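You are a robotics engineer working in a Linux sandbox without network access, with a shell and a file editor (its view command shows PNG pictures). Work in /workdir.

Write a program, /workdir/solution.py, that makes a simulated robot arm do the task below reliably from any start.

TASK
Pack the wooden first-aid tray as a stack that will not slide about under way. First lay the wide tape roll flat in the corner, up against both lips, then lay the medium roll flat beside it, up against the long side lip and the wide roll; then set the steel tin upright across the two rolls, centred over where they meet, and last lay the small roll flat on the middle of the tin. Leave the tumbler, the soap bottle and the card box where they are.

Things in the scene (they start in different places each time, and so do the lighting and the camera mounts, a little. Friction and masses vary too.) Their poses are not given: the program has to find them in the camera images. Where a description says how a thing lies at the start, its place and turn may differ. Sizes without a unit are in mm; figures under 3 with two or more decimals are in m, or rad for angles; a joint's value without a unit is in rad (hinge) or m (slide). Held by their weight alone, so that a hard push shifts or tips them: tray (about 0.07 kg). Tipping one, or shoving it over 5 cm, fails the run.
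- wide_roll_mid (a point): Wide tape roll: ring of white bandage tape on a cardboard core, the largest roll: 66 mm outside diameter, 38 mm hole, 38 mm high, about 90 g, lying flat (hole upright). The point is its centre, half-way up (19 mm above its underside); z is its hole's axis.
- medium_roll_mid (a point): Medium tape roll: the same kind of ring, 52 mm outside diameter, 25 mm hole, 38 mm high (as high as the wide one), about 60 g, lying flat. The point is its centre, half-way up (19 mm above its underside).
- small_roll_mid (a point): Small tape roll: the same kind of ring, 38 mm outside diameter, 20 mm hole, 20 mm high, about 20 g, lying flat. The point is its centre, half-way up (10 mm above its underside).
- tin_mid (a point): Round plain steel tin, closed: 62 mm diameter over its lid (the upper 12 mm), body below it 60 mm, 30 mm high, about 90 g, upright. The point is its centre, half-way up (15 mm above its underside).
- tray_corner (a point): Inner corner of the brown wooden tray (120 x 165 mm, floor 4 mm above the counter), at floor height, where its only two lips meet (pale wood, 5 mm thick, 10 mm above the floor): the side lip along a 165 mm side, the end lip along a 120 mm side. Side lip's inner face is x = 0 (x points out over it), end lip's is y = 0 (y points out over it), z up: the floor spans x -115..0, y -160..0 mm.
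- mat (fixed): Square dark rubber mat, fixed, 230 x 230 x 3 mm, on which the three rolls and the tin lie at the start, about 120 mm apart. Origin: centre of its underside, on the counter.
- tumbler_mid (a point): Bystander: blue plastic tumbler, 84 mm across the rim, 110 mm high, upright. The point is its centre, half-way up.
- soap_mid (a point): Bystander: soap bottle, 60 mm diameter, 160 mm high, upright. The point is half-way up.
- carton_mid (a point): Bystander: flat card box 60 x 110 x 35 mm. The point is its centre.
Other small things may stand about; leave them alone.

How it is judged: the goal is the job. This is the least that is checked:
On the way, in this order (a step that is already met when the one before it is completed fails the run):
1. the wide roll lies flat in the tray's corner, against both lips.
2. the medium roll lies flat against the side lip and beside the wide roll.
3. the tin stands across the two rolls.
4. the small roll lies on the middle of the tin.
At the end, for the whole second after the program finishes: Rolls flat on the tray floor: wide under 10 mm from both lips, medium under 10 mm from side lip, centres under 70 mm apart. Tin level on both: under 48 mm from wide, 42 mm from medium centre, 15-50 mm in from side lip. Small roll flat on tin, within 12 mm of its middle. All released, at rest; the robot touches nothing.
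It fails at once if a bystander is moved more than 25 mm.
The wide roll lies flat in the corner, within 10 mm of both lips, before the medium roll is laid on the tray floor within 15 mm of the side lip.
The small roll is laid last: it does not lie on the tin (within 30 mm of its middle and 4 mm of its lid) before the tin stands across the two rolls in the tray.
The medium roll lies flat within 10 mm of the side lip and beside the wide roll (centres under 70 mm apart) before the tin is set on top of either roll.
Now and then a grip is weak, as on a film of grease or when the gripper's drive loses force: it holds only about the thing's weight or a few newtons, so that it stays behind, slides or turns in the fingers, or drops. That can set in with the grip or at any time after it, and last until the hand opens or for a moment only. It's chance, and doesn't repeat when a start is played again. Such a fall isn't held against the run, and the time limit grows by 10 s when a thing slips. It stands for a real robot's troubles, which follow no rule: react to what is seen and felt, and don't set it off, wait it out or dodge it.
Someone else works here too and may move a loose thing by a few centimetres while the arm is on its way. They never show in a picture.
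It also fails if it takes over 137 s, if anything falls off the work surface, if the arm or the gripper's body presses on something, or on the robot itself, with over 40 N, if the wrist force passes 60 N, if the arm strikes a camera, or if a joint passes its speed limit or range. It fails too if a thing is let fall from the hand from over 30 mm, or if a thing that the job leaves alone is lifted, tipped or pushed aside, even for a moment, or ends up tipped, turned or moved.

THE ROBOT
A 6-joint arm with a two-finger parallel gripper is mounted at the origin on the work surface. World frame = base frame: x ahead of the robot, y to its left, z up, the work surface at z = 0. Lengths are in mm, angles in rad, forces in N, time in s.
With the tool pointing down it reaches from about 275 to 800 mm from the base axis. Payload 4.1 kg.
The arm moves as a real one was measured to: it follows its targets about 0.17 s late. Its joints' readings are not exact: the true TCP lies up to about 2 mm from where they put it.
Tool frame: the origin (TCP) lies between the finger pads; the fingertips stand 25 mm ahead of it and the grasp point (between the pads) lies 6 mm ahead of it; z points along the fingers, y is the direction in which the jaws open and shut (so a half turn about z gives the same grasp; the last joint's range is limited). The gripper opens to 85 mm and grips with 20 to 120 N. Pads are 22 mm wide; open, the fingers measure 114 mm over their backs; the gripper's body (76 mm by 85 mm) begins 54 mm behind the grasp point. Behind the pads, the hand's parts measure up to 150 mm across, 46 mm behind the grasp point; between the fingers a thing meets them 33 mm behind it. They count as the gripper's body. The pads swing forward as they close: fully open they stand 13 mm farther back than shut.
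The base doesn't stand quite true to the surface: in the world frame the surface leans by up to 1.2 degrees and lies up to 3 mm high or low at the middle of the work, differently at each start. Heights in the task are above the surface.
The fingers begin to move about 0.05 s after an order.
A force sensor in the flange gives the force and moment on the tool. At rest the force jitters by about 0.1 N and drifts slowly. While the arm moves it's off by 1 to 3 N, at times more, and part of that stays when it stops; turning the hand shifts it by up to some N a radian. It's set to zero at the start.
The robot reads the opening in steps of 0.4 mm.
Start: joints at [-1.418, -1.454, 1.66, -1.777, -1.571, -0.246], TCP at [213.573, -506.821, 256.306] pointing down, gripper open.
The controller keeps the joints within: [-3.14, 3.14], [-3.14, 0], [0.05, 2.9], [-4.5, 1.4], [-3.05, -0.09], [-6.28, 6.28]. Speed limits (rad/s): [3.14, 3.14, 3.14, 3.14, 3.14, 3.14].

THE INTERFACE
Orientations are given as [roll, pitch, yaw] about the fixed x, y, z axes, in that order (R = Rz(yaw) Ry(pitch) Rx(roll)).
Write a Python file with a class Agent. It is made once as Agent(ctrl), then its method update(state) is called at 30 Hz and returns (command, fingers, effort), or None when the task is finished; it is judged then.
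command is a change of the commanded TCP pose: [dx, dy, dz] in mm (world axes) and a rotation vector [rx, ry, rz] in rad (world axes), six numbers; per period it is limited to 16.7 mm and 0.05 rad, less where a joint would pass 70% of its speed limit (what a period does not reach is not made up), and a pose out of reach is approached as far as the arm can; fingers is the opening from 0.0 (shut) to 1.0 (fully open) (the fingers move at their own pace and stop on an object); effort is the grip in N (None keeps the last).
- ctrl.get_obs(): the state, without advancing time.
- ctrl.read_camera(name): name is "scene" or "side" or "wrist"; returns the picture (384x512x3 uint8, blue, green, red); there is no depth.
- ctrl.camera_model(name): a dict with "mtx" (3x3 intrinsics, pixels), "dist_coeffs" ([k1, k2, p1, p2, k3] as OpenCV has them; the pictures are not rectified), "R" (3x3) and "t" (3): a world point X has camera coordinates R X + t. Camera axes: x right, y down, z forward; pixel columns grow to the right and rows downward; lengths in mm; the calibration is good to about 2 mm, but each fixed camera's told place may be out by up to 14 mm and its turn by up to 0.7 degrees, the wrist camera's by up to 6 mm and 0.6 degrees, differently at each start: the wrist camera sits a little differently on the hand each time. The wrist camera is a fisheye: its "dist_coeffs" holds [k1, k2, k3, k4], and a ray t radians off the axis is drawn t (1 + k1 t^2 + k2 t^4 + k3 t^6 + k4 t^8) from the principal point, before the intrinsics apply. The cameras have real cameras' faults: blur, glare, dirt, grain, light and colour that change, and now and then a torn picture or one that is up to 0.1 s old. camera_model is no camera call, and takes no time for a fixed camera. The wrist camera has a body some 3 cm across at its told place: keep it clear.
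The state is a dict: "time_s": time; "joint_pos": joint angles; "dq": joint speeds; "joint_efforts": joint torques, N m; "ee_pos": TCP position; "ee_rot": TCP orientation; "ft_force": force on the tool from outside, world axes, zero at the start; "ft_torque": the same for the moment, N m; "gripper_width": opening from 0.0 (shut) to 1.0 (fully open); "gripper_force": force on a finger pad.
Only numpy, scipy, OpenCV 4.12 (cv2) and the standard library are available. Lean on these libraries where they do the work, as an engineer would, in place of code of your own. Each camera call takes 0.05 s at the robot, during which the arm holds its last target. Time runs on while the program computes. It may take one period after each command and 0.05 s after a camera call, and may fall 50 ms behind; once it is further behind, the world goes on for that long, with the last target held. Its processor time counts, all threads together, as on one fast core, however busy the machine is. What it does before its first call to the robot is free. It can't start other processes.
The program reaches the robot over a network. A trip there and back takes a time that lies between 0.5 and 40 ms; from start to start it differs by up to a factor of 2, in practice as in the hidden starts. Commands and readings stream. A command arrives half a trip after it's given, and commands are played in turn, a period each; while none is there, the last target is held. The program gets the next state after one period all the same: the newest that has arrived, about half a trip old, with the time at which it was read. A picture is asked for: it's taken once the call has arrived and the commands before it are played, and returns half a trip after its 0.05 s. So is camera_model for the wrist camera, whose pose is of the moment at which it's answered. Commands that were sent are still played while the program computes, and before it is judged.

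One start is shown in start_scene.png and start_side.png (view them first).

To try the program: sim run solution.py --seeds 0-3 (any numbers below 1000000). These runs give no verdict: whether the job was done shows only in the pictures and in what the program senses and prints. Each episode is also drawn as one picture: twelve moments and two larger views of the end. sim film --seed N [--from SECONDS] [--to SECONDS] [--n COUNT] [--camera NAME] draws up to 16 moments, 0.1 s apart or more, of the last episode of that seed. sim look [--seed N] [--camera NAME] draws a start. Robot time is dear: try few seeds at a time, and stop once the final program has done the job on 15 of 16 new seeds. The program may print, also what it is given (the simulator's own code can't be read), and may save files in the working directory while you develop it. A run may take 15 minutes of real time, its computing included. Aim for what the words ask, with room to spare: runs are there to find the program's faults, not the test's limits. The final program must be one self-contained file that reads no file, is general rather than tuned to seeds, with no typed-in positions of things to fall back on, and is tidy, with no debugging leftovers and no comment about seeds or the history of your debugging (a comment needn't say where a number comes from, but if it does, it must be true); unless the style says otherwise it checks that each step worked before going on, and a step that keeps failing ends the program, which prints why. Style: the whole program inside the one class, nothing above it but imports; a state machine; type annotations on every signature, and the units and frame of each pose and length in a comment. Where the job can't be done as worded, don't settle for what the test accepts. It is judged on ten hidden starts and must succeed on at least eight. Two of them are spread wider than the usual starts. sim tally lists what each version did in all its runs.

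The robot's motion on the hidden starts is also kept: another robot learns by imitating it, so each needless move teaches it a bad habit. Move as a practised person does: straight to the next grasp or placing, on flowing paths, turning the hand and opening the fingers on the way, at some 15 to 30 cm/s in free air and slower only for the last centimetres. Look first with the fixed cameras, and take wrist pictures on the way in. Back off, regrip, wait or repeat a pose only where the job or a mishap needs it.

View /workdir/start_scene.png

View /workdir/start_side.png

```bash
cd /workdir; ls -la; sim --help; sim run --help; sim look --help; sim film --help; nproc; python3 -V
```

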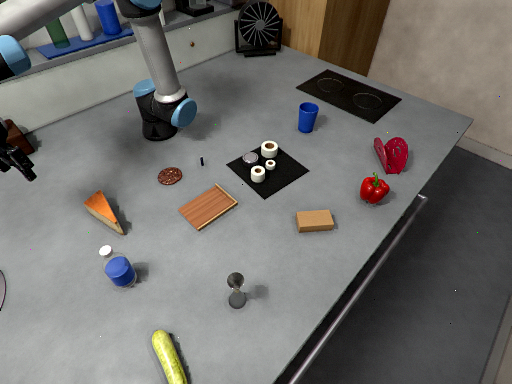

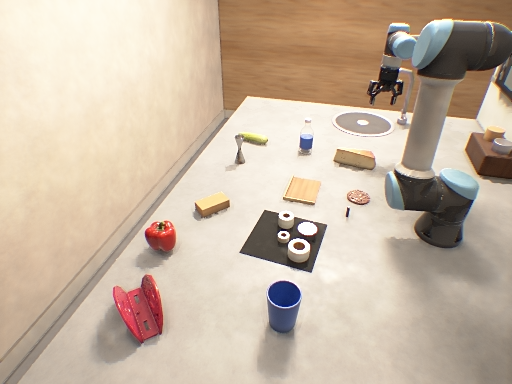

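```text
total 552
drwxr-xr-x  3 agent agent   4096 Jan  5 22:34 .
drwxr-xr-x 23 root  root    4096 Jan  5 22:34 ..
drwxr-xr-x  2 agent agent   4096 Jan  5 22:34 pics
-rw-r--r--  1 agent agent 314661 Jan  1  1970 start_scene.png
-rw-r--r--  1 agent agent 233975 Jan  1  1970 start_side.png
usage: sim [-h] {run,look,film,tally} ...

positional arguments:
  {run,look,film,tally}

options:
  -h, --help            show this help message and exit
usage: sim run [-h] [--seeds SEEDS] [--film] program

positional arguments:
  program

options:
  -h, --help     show this help message and exit
  --seeds SEEDS
  --film
usage: sim look [-h] [--seed SEED] [--camera CAMERA]

options:
  -h, --help       show this help message and exit
  --seed SEED
  --camera CAMERA
usage: sim film [-h] [--seed SEED] [--from START] [--to STOP] [--n N]
                [--camera CAMERA]

options:
  -h, --help       show this help message and exit
  --seed SEED
  --from START
  --to STOP
  --n N
  --camera CAMERA
4
Python 3.13.15
```

```bash
cd /workdir; for s in 1 2 3 4 5 6; do sim look --seed $s --camera scene; sim look --seed $s --camera side; done; sim look --seed 1 --camera wrist; sim look --seed 1; ls pics; sim tally
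```

```text
picture: /workdir/pics/look_1.png
picture: /workdir/pics/look_2.png
picture: /workdir/pics/look_3.png
picture: /workdir/pics/look_4.png
picture: /workdir/pics/look_5.png
picture: /workdir/pics/look_6.png
picture: /workdir/pics/look_7.png
picture: /workdir/pics/look_8.png
picture: /workdir/pics/look_9.png
picture: /workdir/pics/look_10.png
picture: /workdir/pics/look_11.png
picture: /workdir/pics/look_12.png
picture: /workdir/pics/look_13.png
picture: /workdir/pics/look_14.png
look_1.png
look_10.png
look_11.png
look_12.png
look_13.png
look_14.png
look_2.png
look_3.png
look_4.png
look_5.png
look_6.png
look_7.png
look_8.png
look_9.png
no runs yet
```

```bash
cd /workdir; cat > mont.py <<'E'
import sys,cv2,numpy as np
def mont(ims,c,out):
    ims=list(ims)
    while len(ims)%c: ims.append(np.zeros_like(ims[0]))
    cv2.imwrite(out,np.vstack([np.hstack(ims[i:i+c]) for i in range(0,len(ims),c)]))
if __name__=="__main__":
    mont([cv2.imread(f) for f in sys.argv[3:]],int(sys.argv[2]),sys.argv[1])
E
python3 mont.py m.png 4 $(for i in $(seq 1 12); do echo pics/look_$i.png; done); python3 -c "
import cv2;print(cv2.imread('pics/look_1.png').shape)"
```

View /workdir/m.png

View /workdir/pics/look_13.png

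```text
(384, 512, 3)
```

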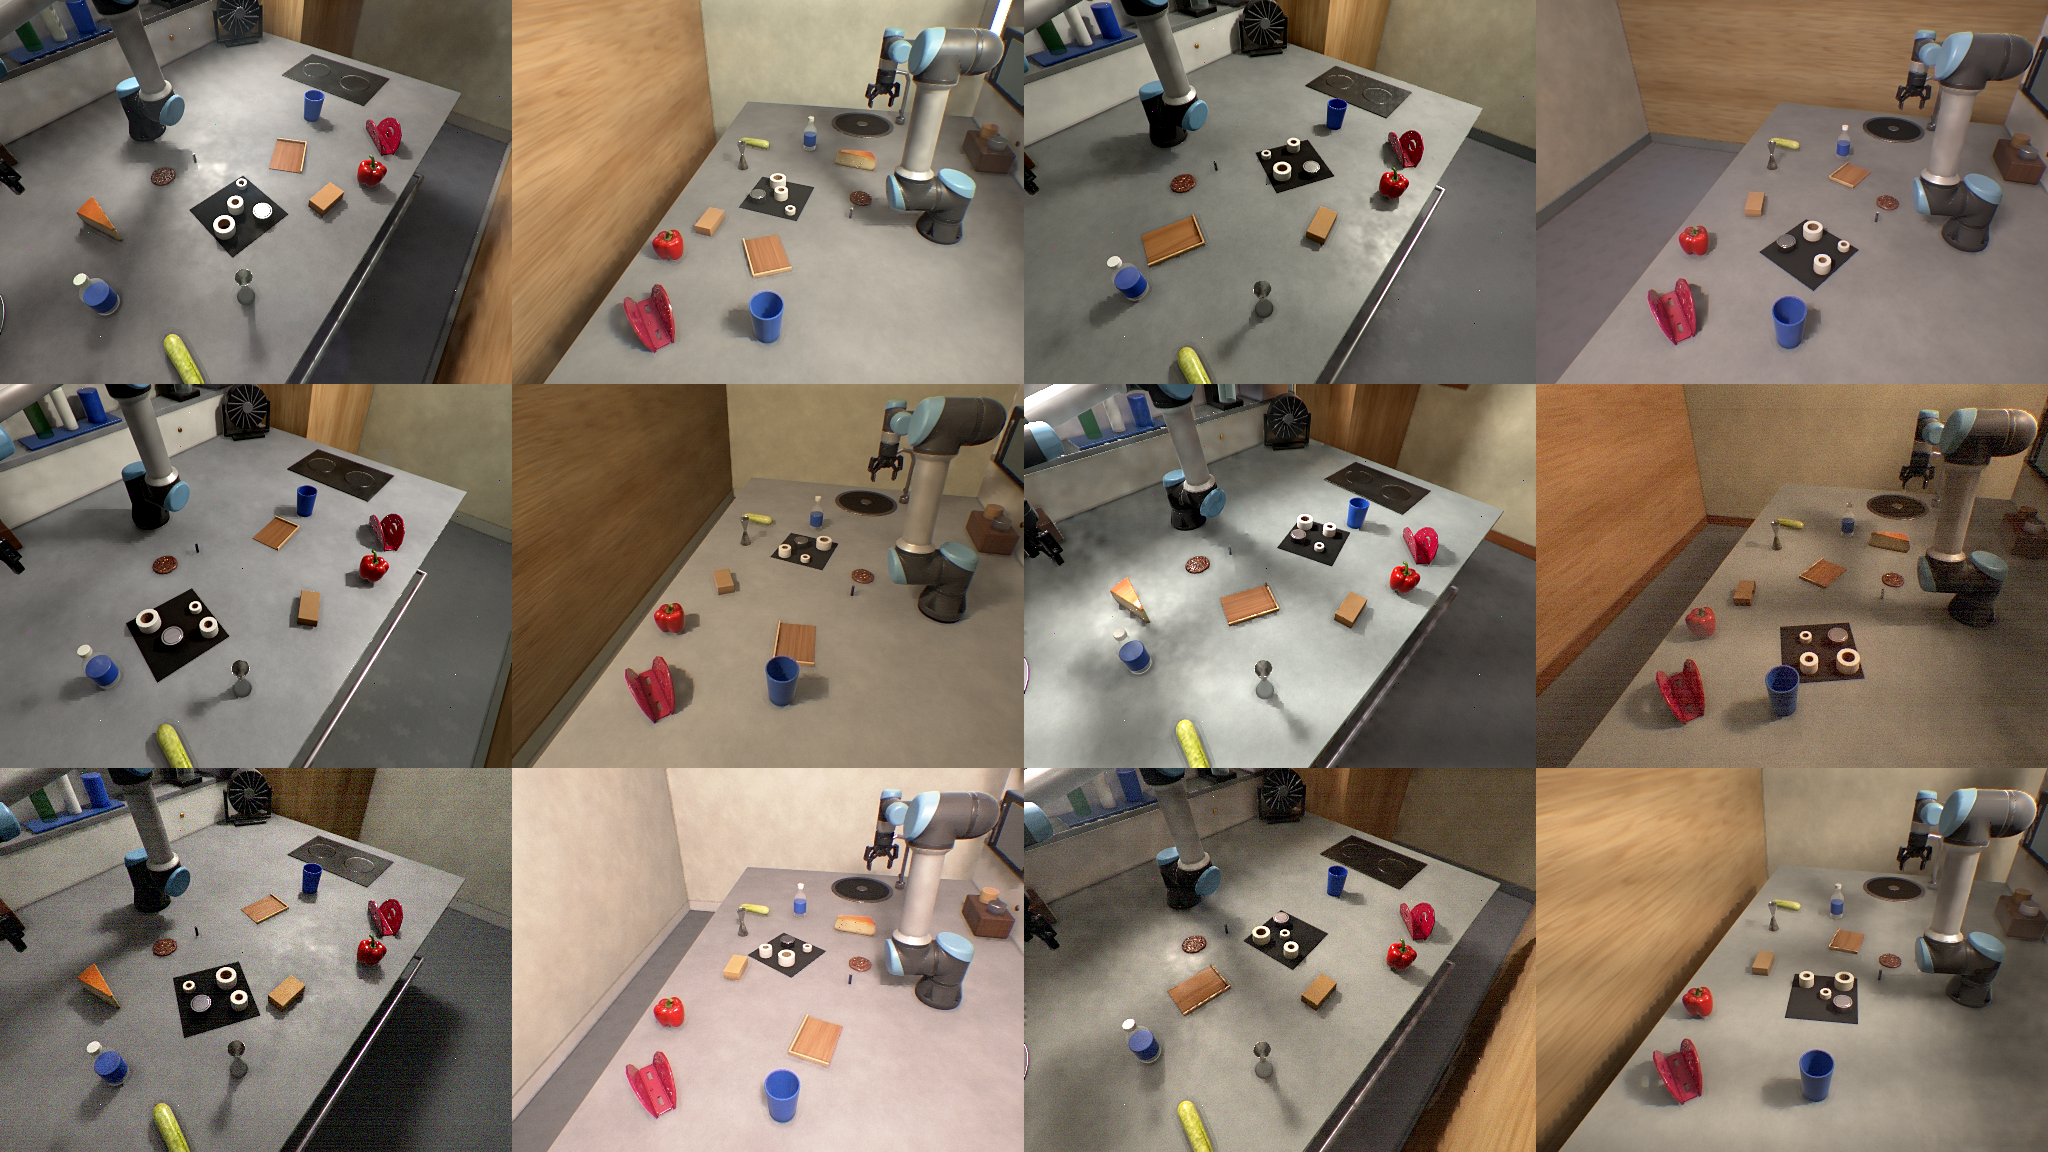

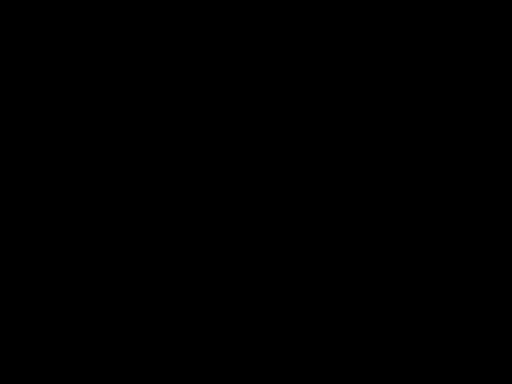

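```bash
cd /workdir; python3 -c "
import cv2;a=cv2.imread('pics/look_13.png');print(a.min(),a.max())"
sim look --seed 2 --camera wrist; sim look --seed 3 --camera wrist
mkdir -p data; cat > probe0.py <<'E'
import numpy as np, cv2, pickle, time, os
class Agent:
    def __init__(s,ctrl):
        s.c=ctrl; s.n=0
    def update(s,st):
        np.set_printoptions(precision=4,suppress=True)
        print(st)
        d={}
        for n in ("scene","side","wrist"):
            ims=[s.c.read_camera(n) for _ in range(3)]; m=s.c.camera_model(n)
            print(n,m,'pos',-np.array(m['R']).T@np.array(m['t']),[(i.min(),i.max(),i.mean()) for i in ims], s.c.get_obs()['time_s'])
            d[n]=(ims,m)
        pickle.dump(d,open('data/p0.pkl','wb'))
        return None
E
sim run probe0.py --seeds 1; ls pics data;  python3 -c "
import cv2
for i in (15,16):
  a=cv2.imread(f'pics/look_{i}.png');print(a.min(),a.max())"
```

```text
0 0
picture: /workdir/pics/look_15.png
picture: /workdir/pics/look_16.png
seed 1: ran (1.91 s)
  peaks (forces smoothed over 0.04 s; joint_speed as a share of its limit): {'wrist_N': 0.02, 'joint_speed': 0.0}
  printed:
    {'time_s': 0.0, 'joint_pos': array([-1.4181, -1.4535,  1.66  , -1.7773, -1.5708, -0.2461]), 'dq': array([-0.0006,  0.0006, -0.0021, -0.0003,  0.0038,  0.0027]), 'joint_efforts': array([  0.4552, -27.8021, -22.6846,  -2.525 ,   0.0352,   0.006 ]), 'ee_pos': array([ 213.5735, -506.8215,  256.3077]), 'ee_rot': array([ 3.1416, -0.    , -1.172 ]), 'ft_force': array([0., 0., 0.]), 'ft_torque': array([0.0081, 0.0054, 0.0031]), 'gripper_force': 0.0, 'gripper_width': 1.0001170960187353}
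    scene {'mtx': array([[293.08 ,   0.   , 257.484],
           [  0.   , 293.168, 186.324],
           [  0.   ,   0.   ,   1.   ]]), 'dist_coeffs': array([-0.0326,  0.0369, -0.0002, -0.0002, -0.0128]), 'R': array([[ 0.7823,  0.6225, -0.0231],
           [ 0.4553, -0.5967, -0.6609],
           [-0.4252,  0.5064, -0.7502]]), 't': array([-470.7383, -242.8605, 1245.2043])} pos [1008.2415 -482.5066  762.7227] [(np.uint8(0), np.uint8(255), np.float64(100.88526577419705)), (np.uint8(0), np.uint8(255), np.float64(101.37259250217014)), (np.uint8(0), np.uint8(255), np.float64(101.13351609971788))] 0.1917
    side {'mtx': array([[345.12  ,   0.    , 263.2173],
           [  0.    , 344.7467, 191.98  ],
           [  0.    ,   0.    ,   1.    ]]), 'dist_coeffs': array([-0.0546,  0.0641,  0.0003, -0.    , -0.0207]), 'R': array([[-0.9822, -0.1869,  0.0179],
           [-0.1218,  0.5616, -0.8184],
           [ 0.1429, -0.806 , -0.5744]]), 't': array([ 562.6059,  138.3171, 1191.6999])} pos [399.1228 988.0349 787.5871] [(np.uint8(0), np.uint8(255), np.float64(137.60893758138022)), (np.uint8(0), np.uint8(255), np.float64(138.1649915907118)), (np.uint8(0), np.uint8(255), np.float64(137.5609588623047))] 0.3917
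    wrist {'mtx': array([[338.72  ,   0.    , 255.5   ],
           [  0.    , 339.5733, 191.5   ],
           [  0.    ,   0.    ,   1.    ]]), 'dist_coeffs': array([ 0.37  ,  1.0895, -2.0858,  0.9109]), 'R': array([[-0.9214, -0.3886,  0.0016],
           [-0.3699,  0.8781,  0.3034],
           [-0.1193,  0.279 , -0.9528]]), 't': array([-10.0785, 485.5618, 545.8281])} pos [ 235.407  -582.6031  372.7697] [(np.uint8(0), np.uint8(0), np.float64(0.0)), (np.uint8(0), np.uint8(0), np.float64(0.0)), (np.uint8(0), np.uint8(0), np.float64(0.0))] 0.6
1 run
data:
p0.pkl

pics:
look_1.png
look_10.png
look_11.png
look_12.png
look_13.png
look_14.png
look_15.png
look_16.png
look_2.png
look_3.png
look_4.png
look_5.png
look_6.png
look_7.png
look_8.png
look_9.png
0 202
0 67
```

```bash
cd /workdir; for s in 4 5 6 7; do sim look --seed $s --camera wrist; done; python3 mont.py m.png 3 pics/look_{15,16,17,18,19,20}.png
```

View /workdir/m.png

```text
picture: /workdir/pics/look_17.png
picture: /workdir/pics/look_18.png
picture: /workdir/pics/look_19.png
picture: /workdir/pics/look_20.png
```

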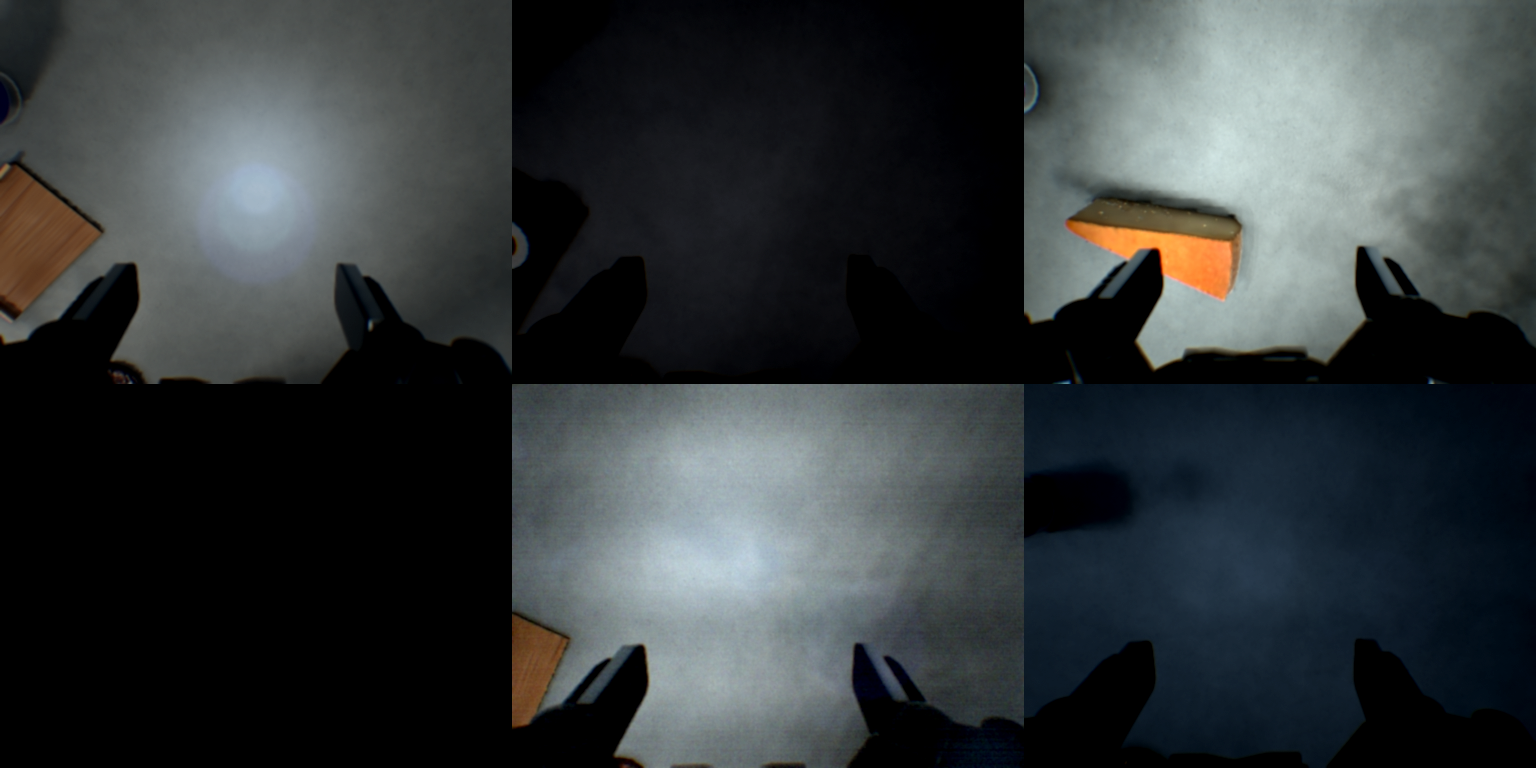

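```bash
cd /workdir; cat > probe0.py <<'E'
import numpy as np, pickle
class Agent:
    def __init__(s,ctrl):
        s.c=ctrl
    def update(s,st):
        d={}
        for n in ("scene","side","wrist"):
            ims=[s.c.read_camera(n) for _ in range(3 if n!='wrist' else 1)]; m=s.c.camera_model(n)
            d[n]=(ims,m)
        d['st']=st
        f='data/t_%d.pkl'%int(abs(d['scene'][1]['t'][0])*1000)
        pickle.dump(d,open(f,'wb')); print('FILE',f, d['wrist'][0][0].mean().round(1))
        return None
E
cat > ren.py <<'E'
import sys,re,os
seed=None
for l in sys.stdin:
    m=re.match(r'seed (\d+):',l)
    if m: seed=int(m[1])
    m=re.search(r'FILE (\S+)',l)
    if m and os.path.exists(m[1]): os.rename(m[1],f'data/{sys.argv[1]}_{seed}.pkl')
    print(l,end='')
E
sim run probe0.py --seeds 0-23 | python3 ren.py s | grep FILE; ls data
```

```text
    FILE data/t_437442.pkl 116.1
    FILE data/t_470738.pkl 0.0
    FILE data/t_473870.pkl 77.5
    FILE data/t_449865.pkl 10.9
    FILE data/t_400421.pkl 111.2
    FILE data/t_446521.pkl 0.0
    FILE data/t_420900.pkl 123.8
    FILE data/t_470207.pkl 21.1
    FILE data/t_415847.pkl 65.8
    FILE data/t_464242.pkl 100.9
    FILE data/t_460241.pkl 128.6
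    FILE data/t_466650.pkl 134.2
    FILE data/t_460679.pkl 0.0
    FILE data/t_456361.pkl 100.8
    FILE data/t_455611.pkl 58.2
    FILE data/t_465517.pkl 140.7
    FILE data/t_478223.pkl 102.1
    FILE data/t_456532.pkl 0.1
    FILE data/t_434944.pkl 0.0
    FILE data/t_444201.pkl 0.0
    FILE data/t_506485.pkl 0.0
    FILE data/t_479037.pkl 0.0
    FILE data/t_462445.pkl 0.0
    FILE data/t_463891.pkl 208.6
p0.pkl
s_0.pkl
s_1.pkl
s_10.pkl
s_11.pkl
s_12.pkl
s_13.pkl
s_14.pkl
s_15.pkl
s_16.pkl
s_17.pkl
s_18.pkl
s_19.pkl
s_2.pkl
s_20.pkl
s_21.pkl
s_22.pkl
s_23.pkl
s_3.pkl
s_4.pkl
s_5.pkl
s_6.pkl
s_7.pkl
s_8.pkl
s_9.pkl
```

```bash
cd /workdir; cat > ortho.py <<'E'
import pickle,cv2,numpy as np
from mont import mont
def ortho(im,m,z=0,res=2.5):
    xs=np.arange(100,900,res); ys=np.arange(-600,600,res)
    X,Y=np.meshgrid(xs,ys,indexing='ij')
    P=np.stack([X,Y,X*0+z],-1).reshape(-1,3)
    uv=cv2.projectPoints(P,cv2.Rodrigues(m['R'])[0],m['t'],m['mtx'],m['dist_coeffs'])[0].reshape(*X.shape,2).astype(np.float32)
    return cv2.remap(im,uv,None,cv2.INTER_CUBIC)
if __name__=="__main__":
  for cam in('scene','side'):
    o=[]
    for s in range(24):
        d=pickle.load(open(f'data/s_{s}.pkl','rb'))
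        a=ortho(np.median(d[cam][0],0).astype(np.uint8),d[cam][1]); cv2.putText(a,str(s),(5,20),0,.7,(0,255,0),2);o.append(a)
    mont(o,4,f'm_{cam}.png')
E
python3 ortho.py
```

View /workdir/m_scene.png

View /workdir/m_side.png

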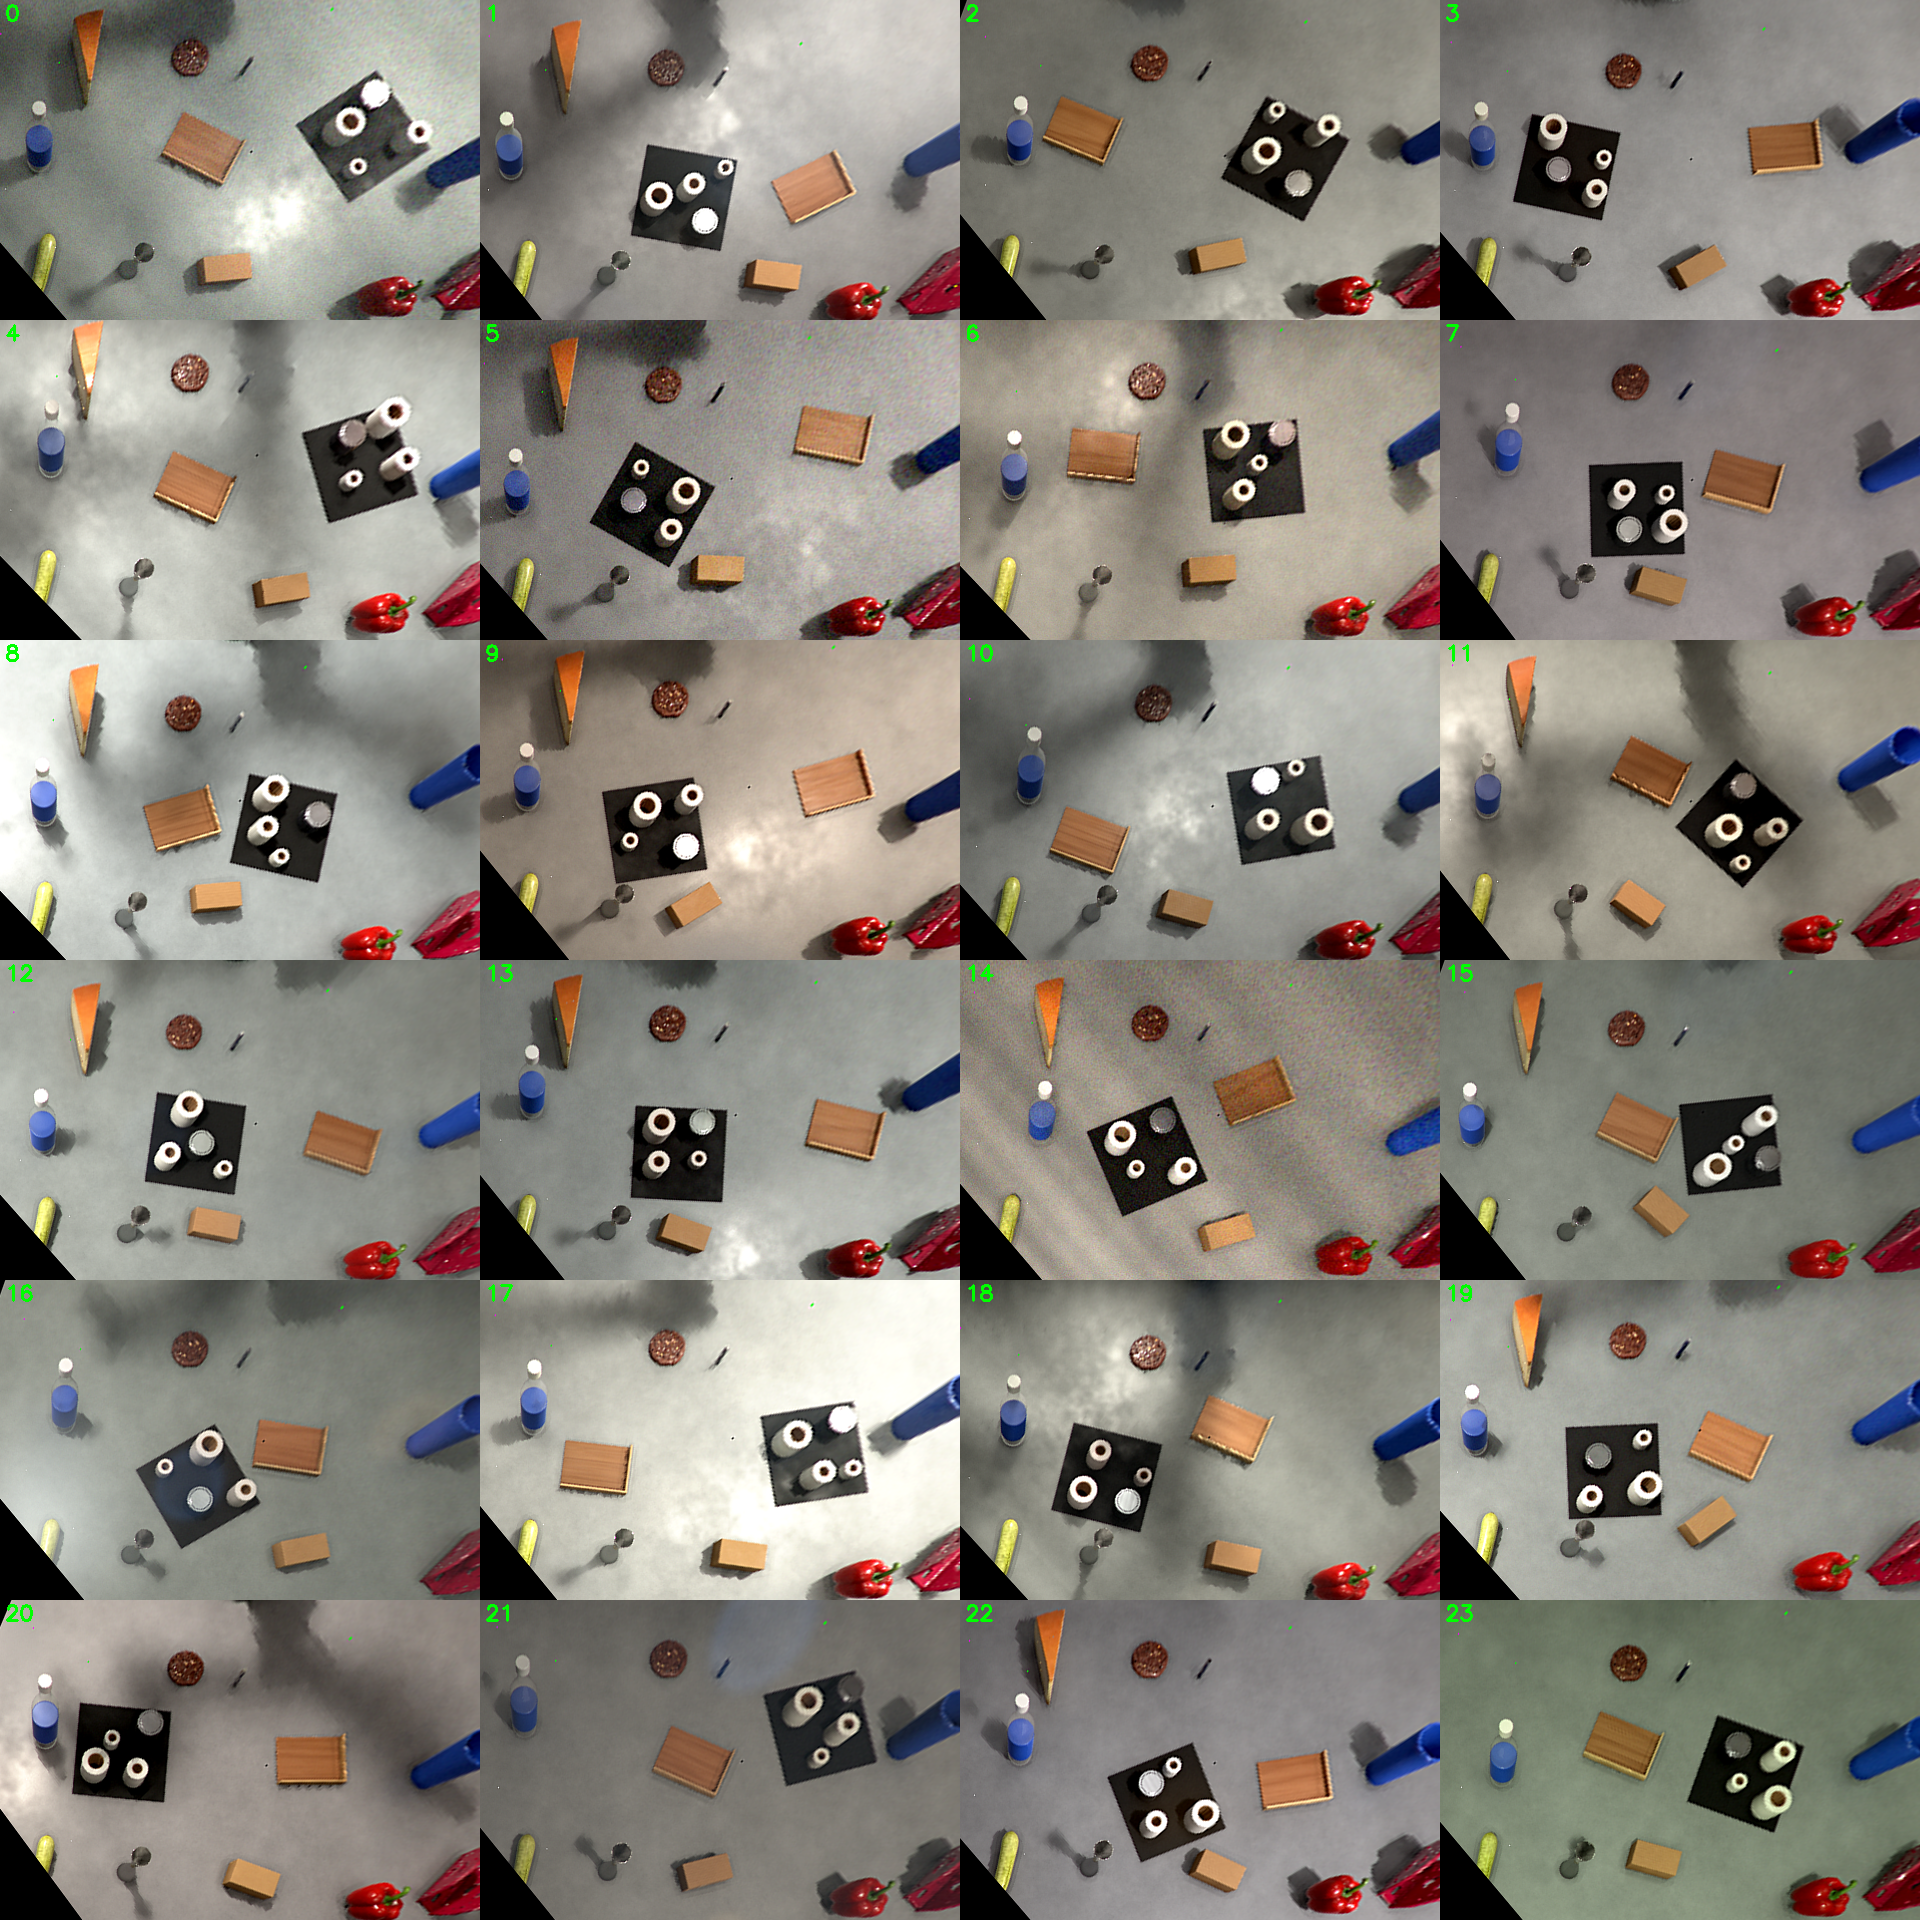

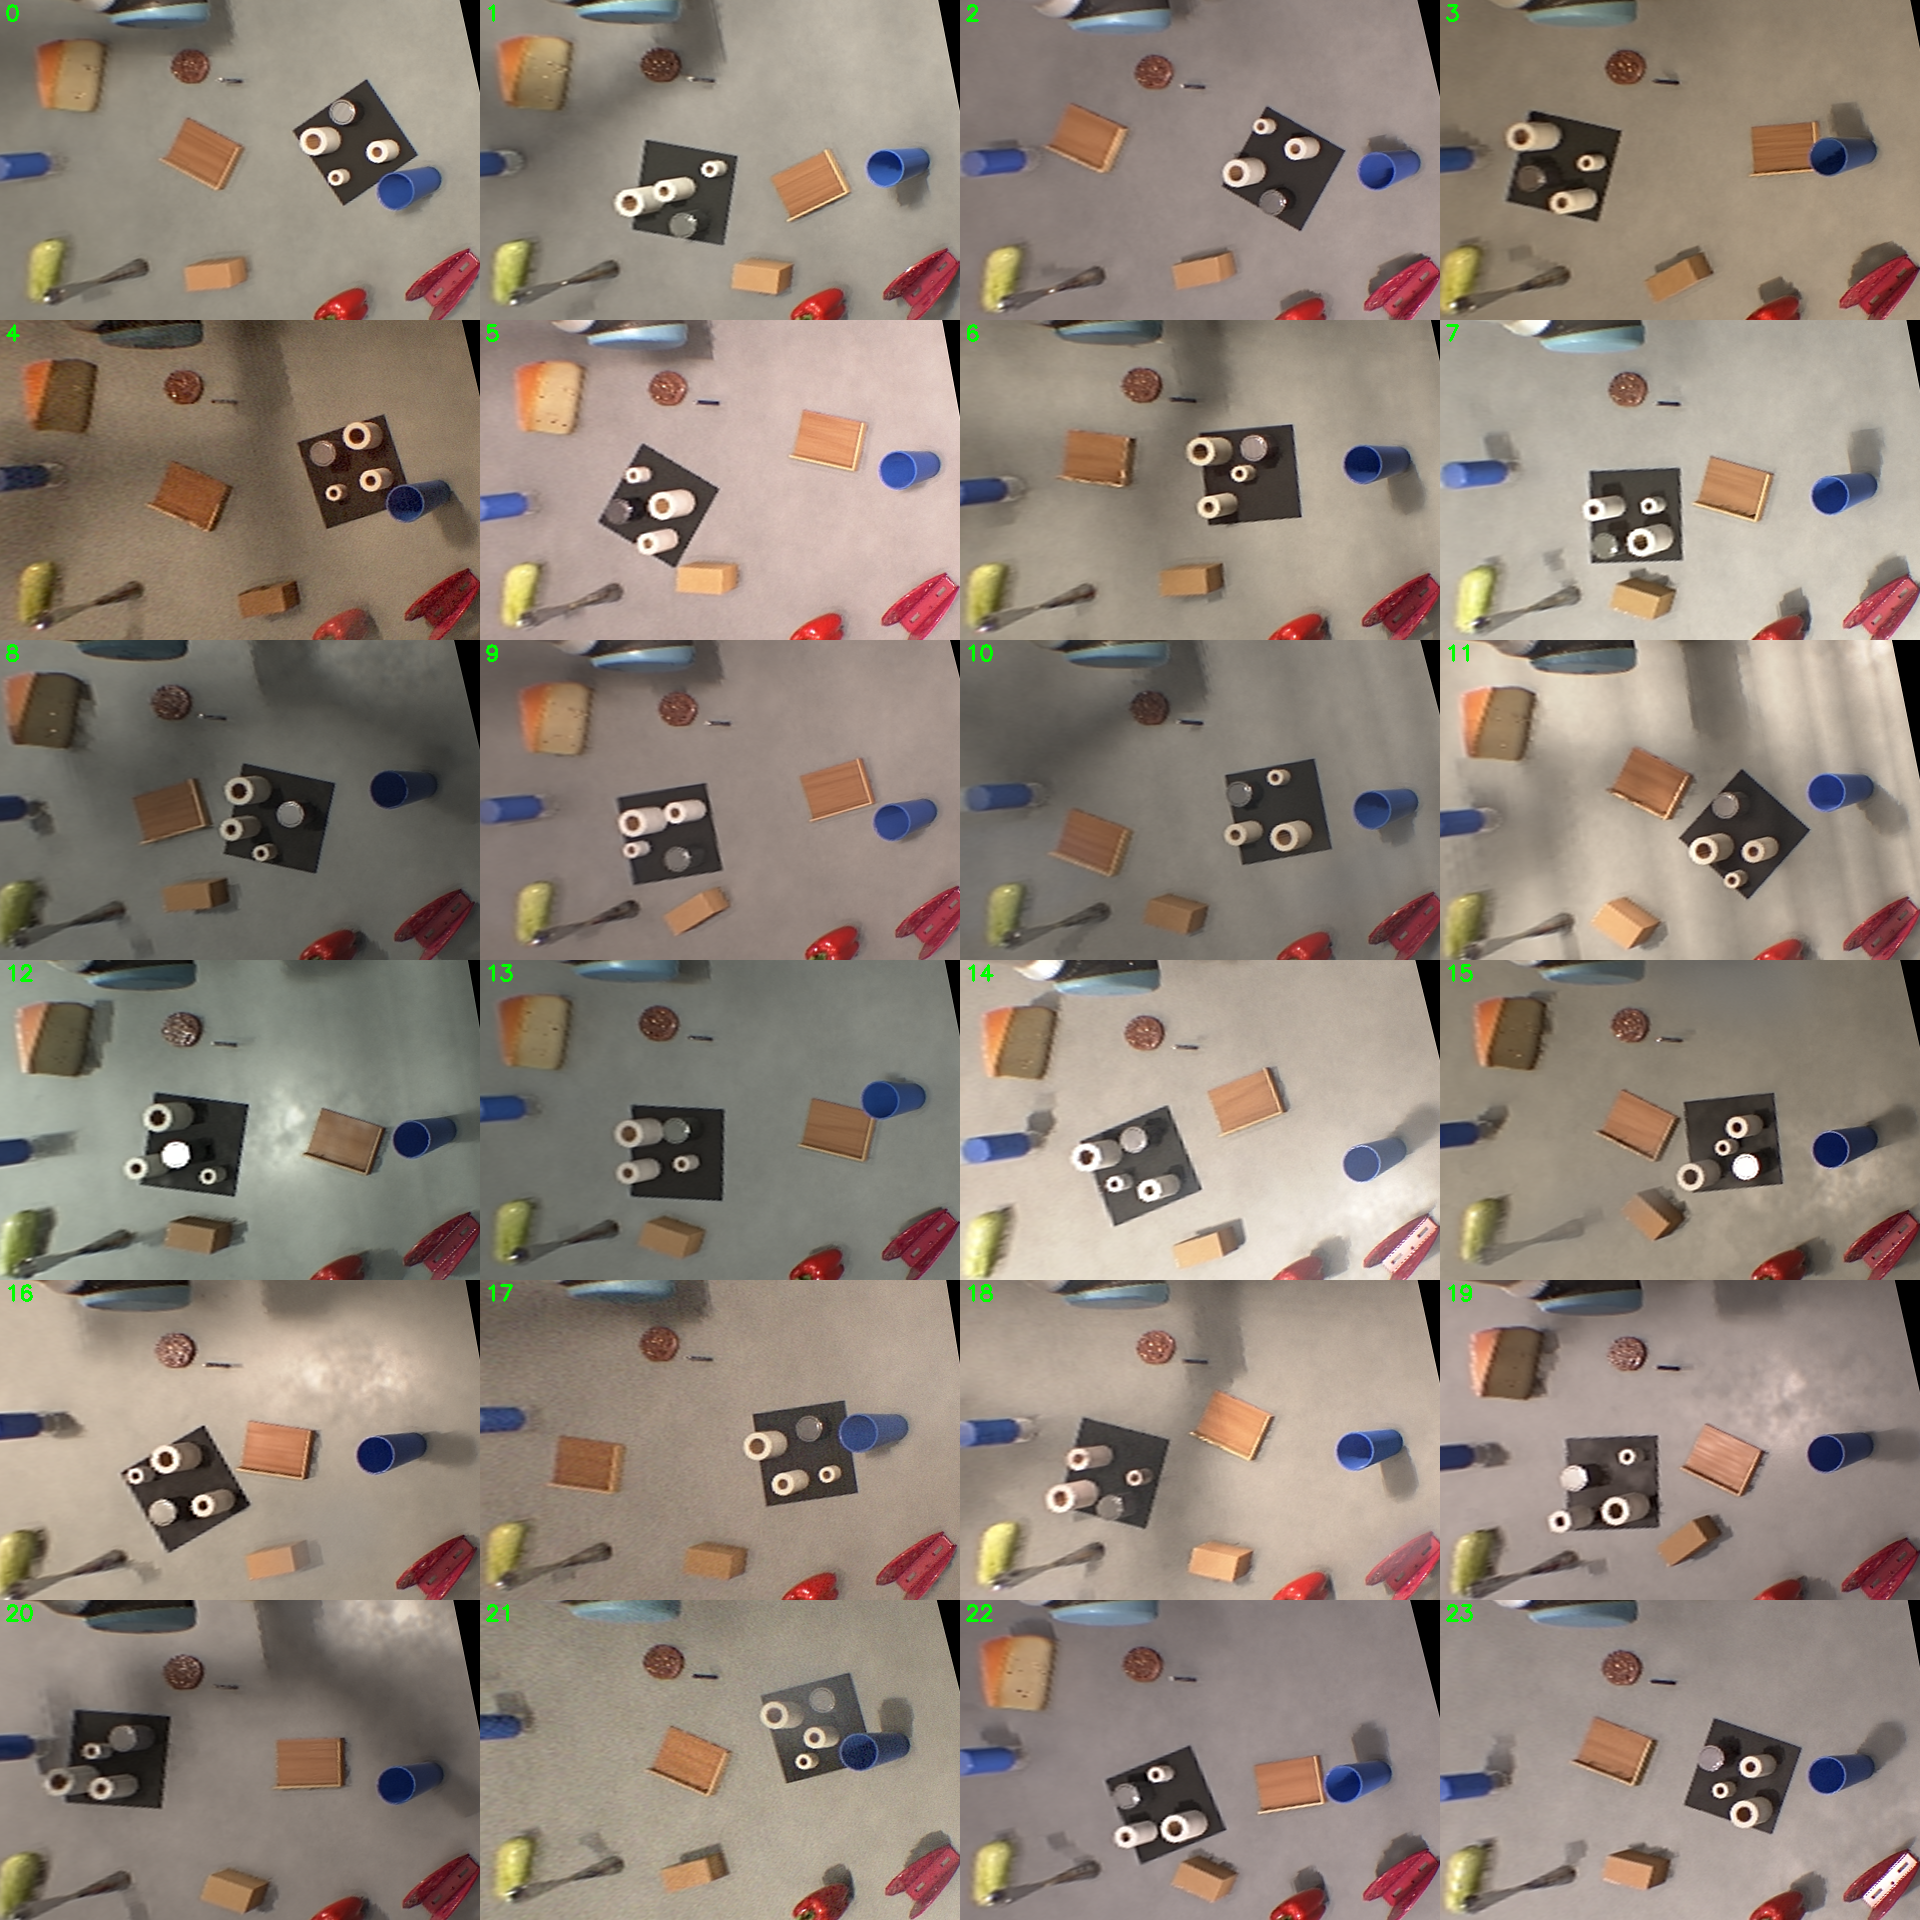

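```bash
cd /workdir; cat > probe1.py <<'E'
import numpy as np, pickle
from scipy.interpolate import PchipInterpolator as P
class Agent:
    def __init__(s,ctrl):
        s.c=ctrl; s.k=0; s.log=[]; s.sts=[]
        st=ctrl.get_obs(); s.p=np.r_[st['ee_pos'],st['ee_rot'][2]]
        s.f=P([-1,0,2,5,6],[s.p,s.p,[470,-280,230,0],[470,300,200,0],[470,300,200,0]])
    def update(s,st):
        s.k+=1; t=s.k/30; s.sts.append((st,s.p))
        if s.k%20==0:
            im=s.c.read_camera('wrist'); o=s.c.get_obs(); m=s.c.camera_model('wrist'); s.log.append((im,m,st,o,s.c.get_obs()))
        if t>5.4:
            f='data/t_%d.pkl'%int(abs(s.c.camera_model('scene')['t'][0])*1000)
            pickle.dump((s.log,s.sts),open(f,'wb')); print('FILE',f,[int(l[0].mean()) for l in s.log]); return None
        q=s.f(t); d=q-s.p; s.p=q
        return [d[0],d[1],d[2],0,0,d[3]],1.0,None
E
for s in 0 1 5 12 18 23; do sim run probe1.py --seeds $s | python3 ren.py w | grep FILE; done
python3 -c "
import pickle;from mont import mont
mont([l[0][::1,::1] for s in (0,1,5,12,18,23) for l in [pickle.load(open(f'data/w_{s}.pkl','rb'))[0][i] for i in (2,3,5,7)]],4,'m.png')"
```

View /workdir/m.png

```text
    FILE data/t_437442.pkl [115, 110, 101, 107, 104, 109, 142, 141]
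    FILE data/t_470738.pkl [0, 0, 0, 0, 0, 0, 0, 0]
    FILE data/t_446521.pkl [0, 0, 0, 0, 0, 0, 0, 0]
    FILE data/t_460679.pkl [0, 0, 0, 0, 0, 0, 0, 0]
    FILE data/t_434944.pkl [0, 0, 0, 0, 0, 0, 0, 0]
    FILE data/t_463891.pkl [203, 197, 202, 196, 191, 197, 189, 185]
```

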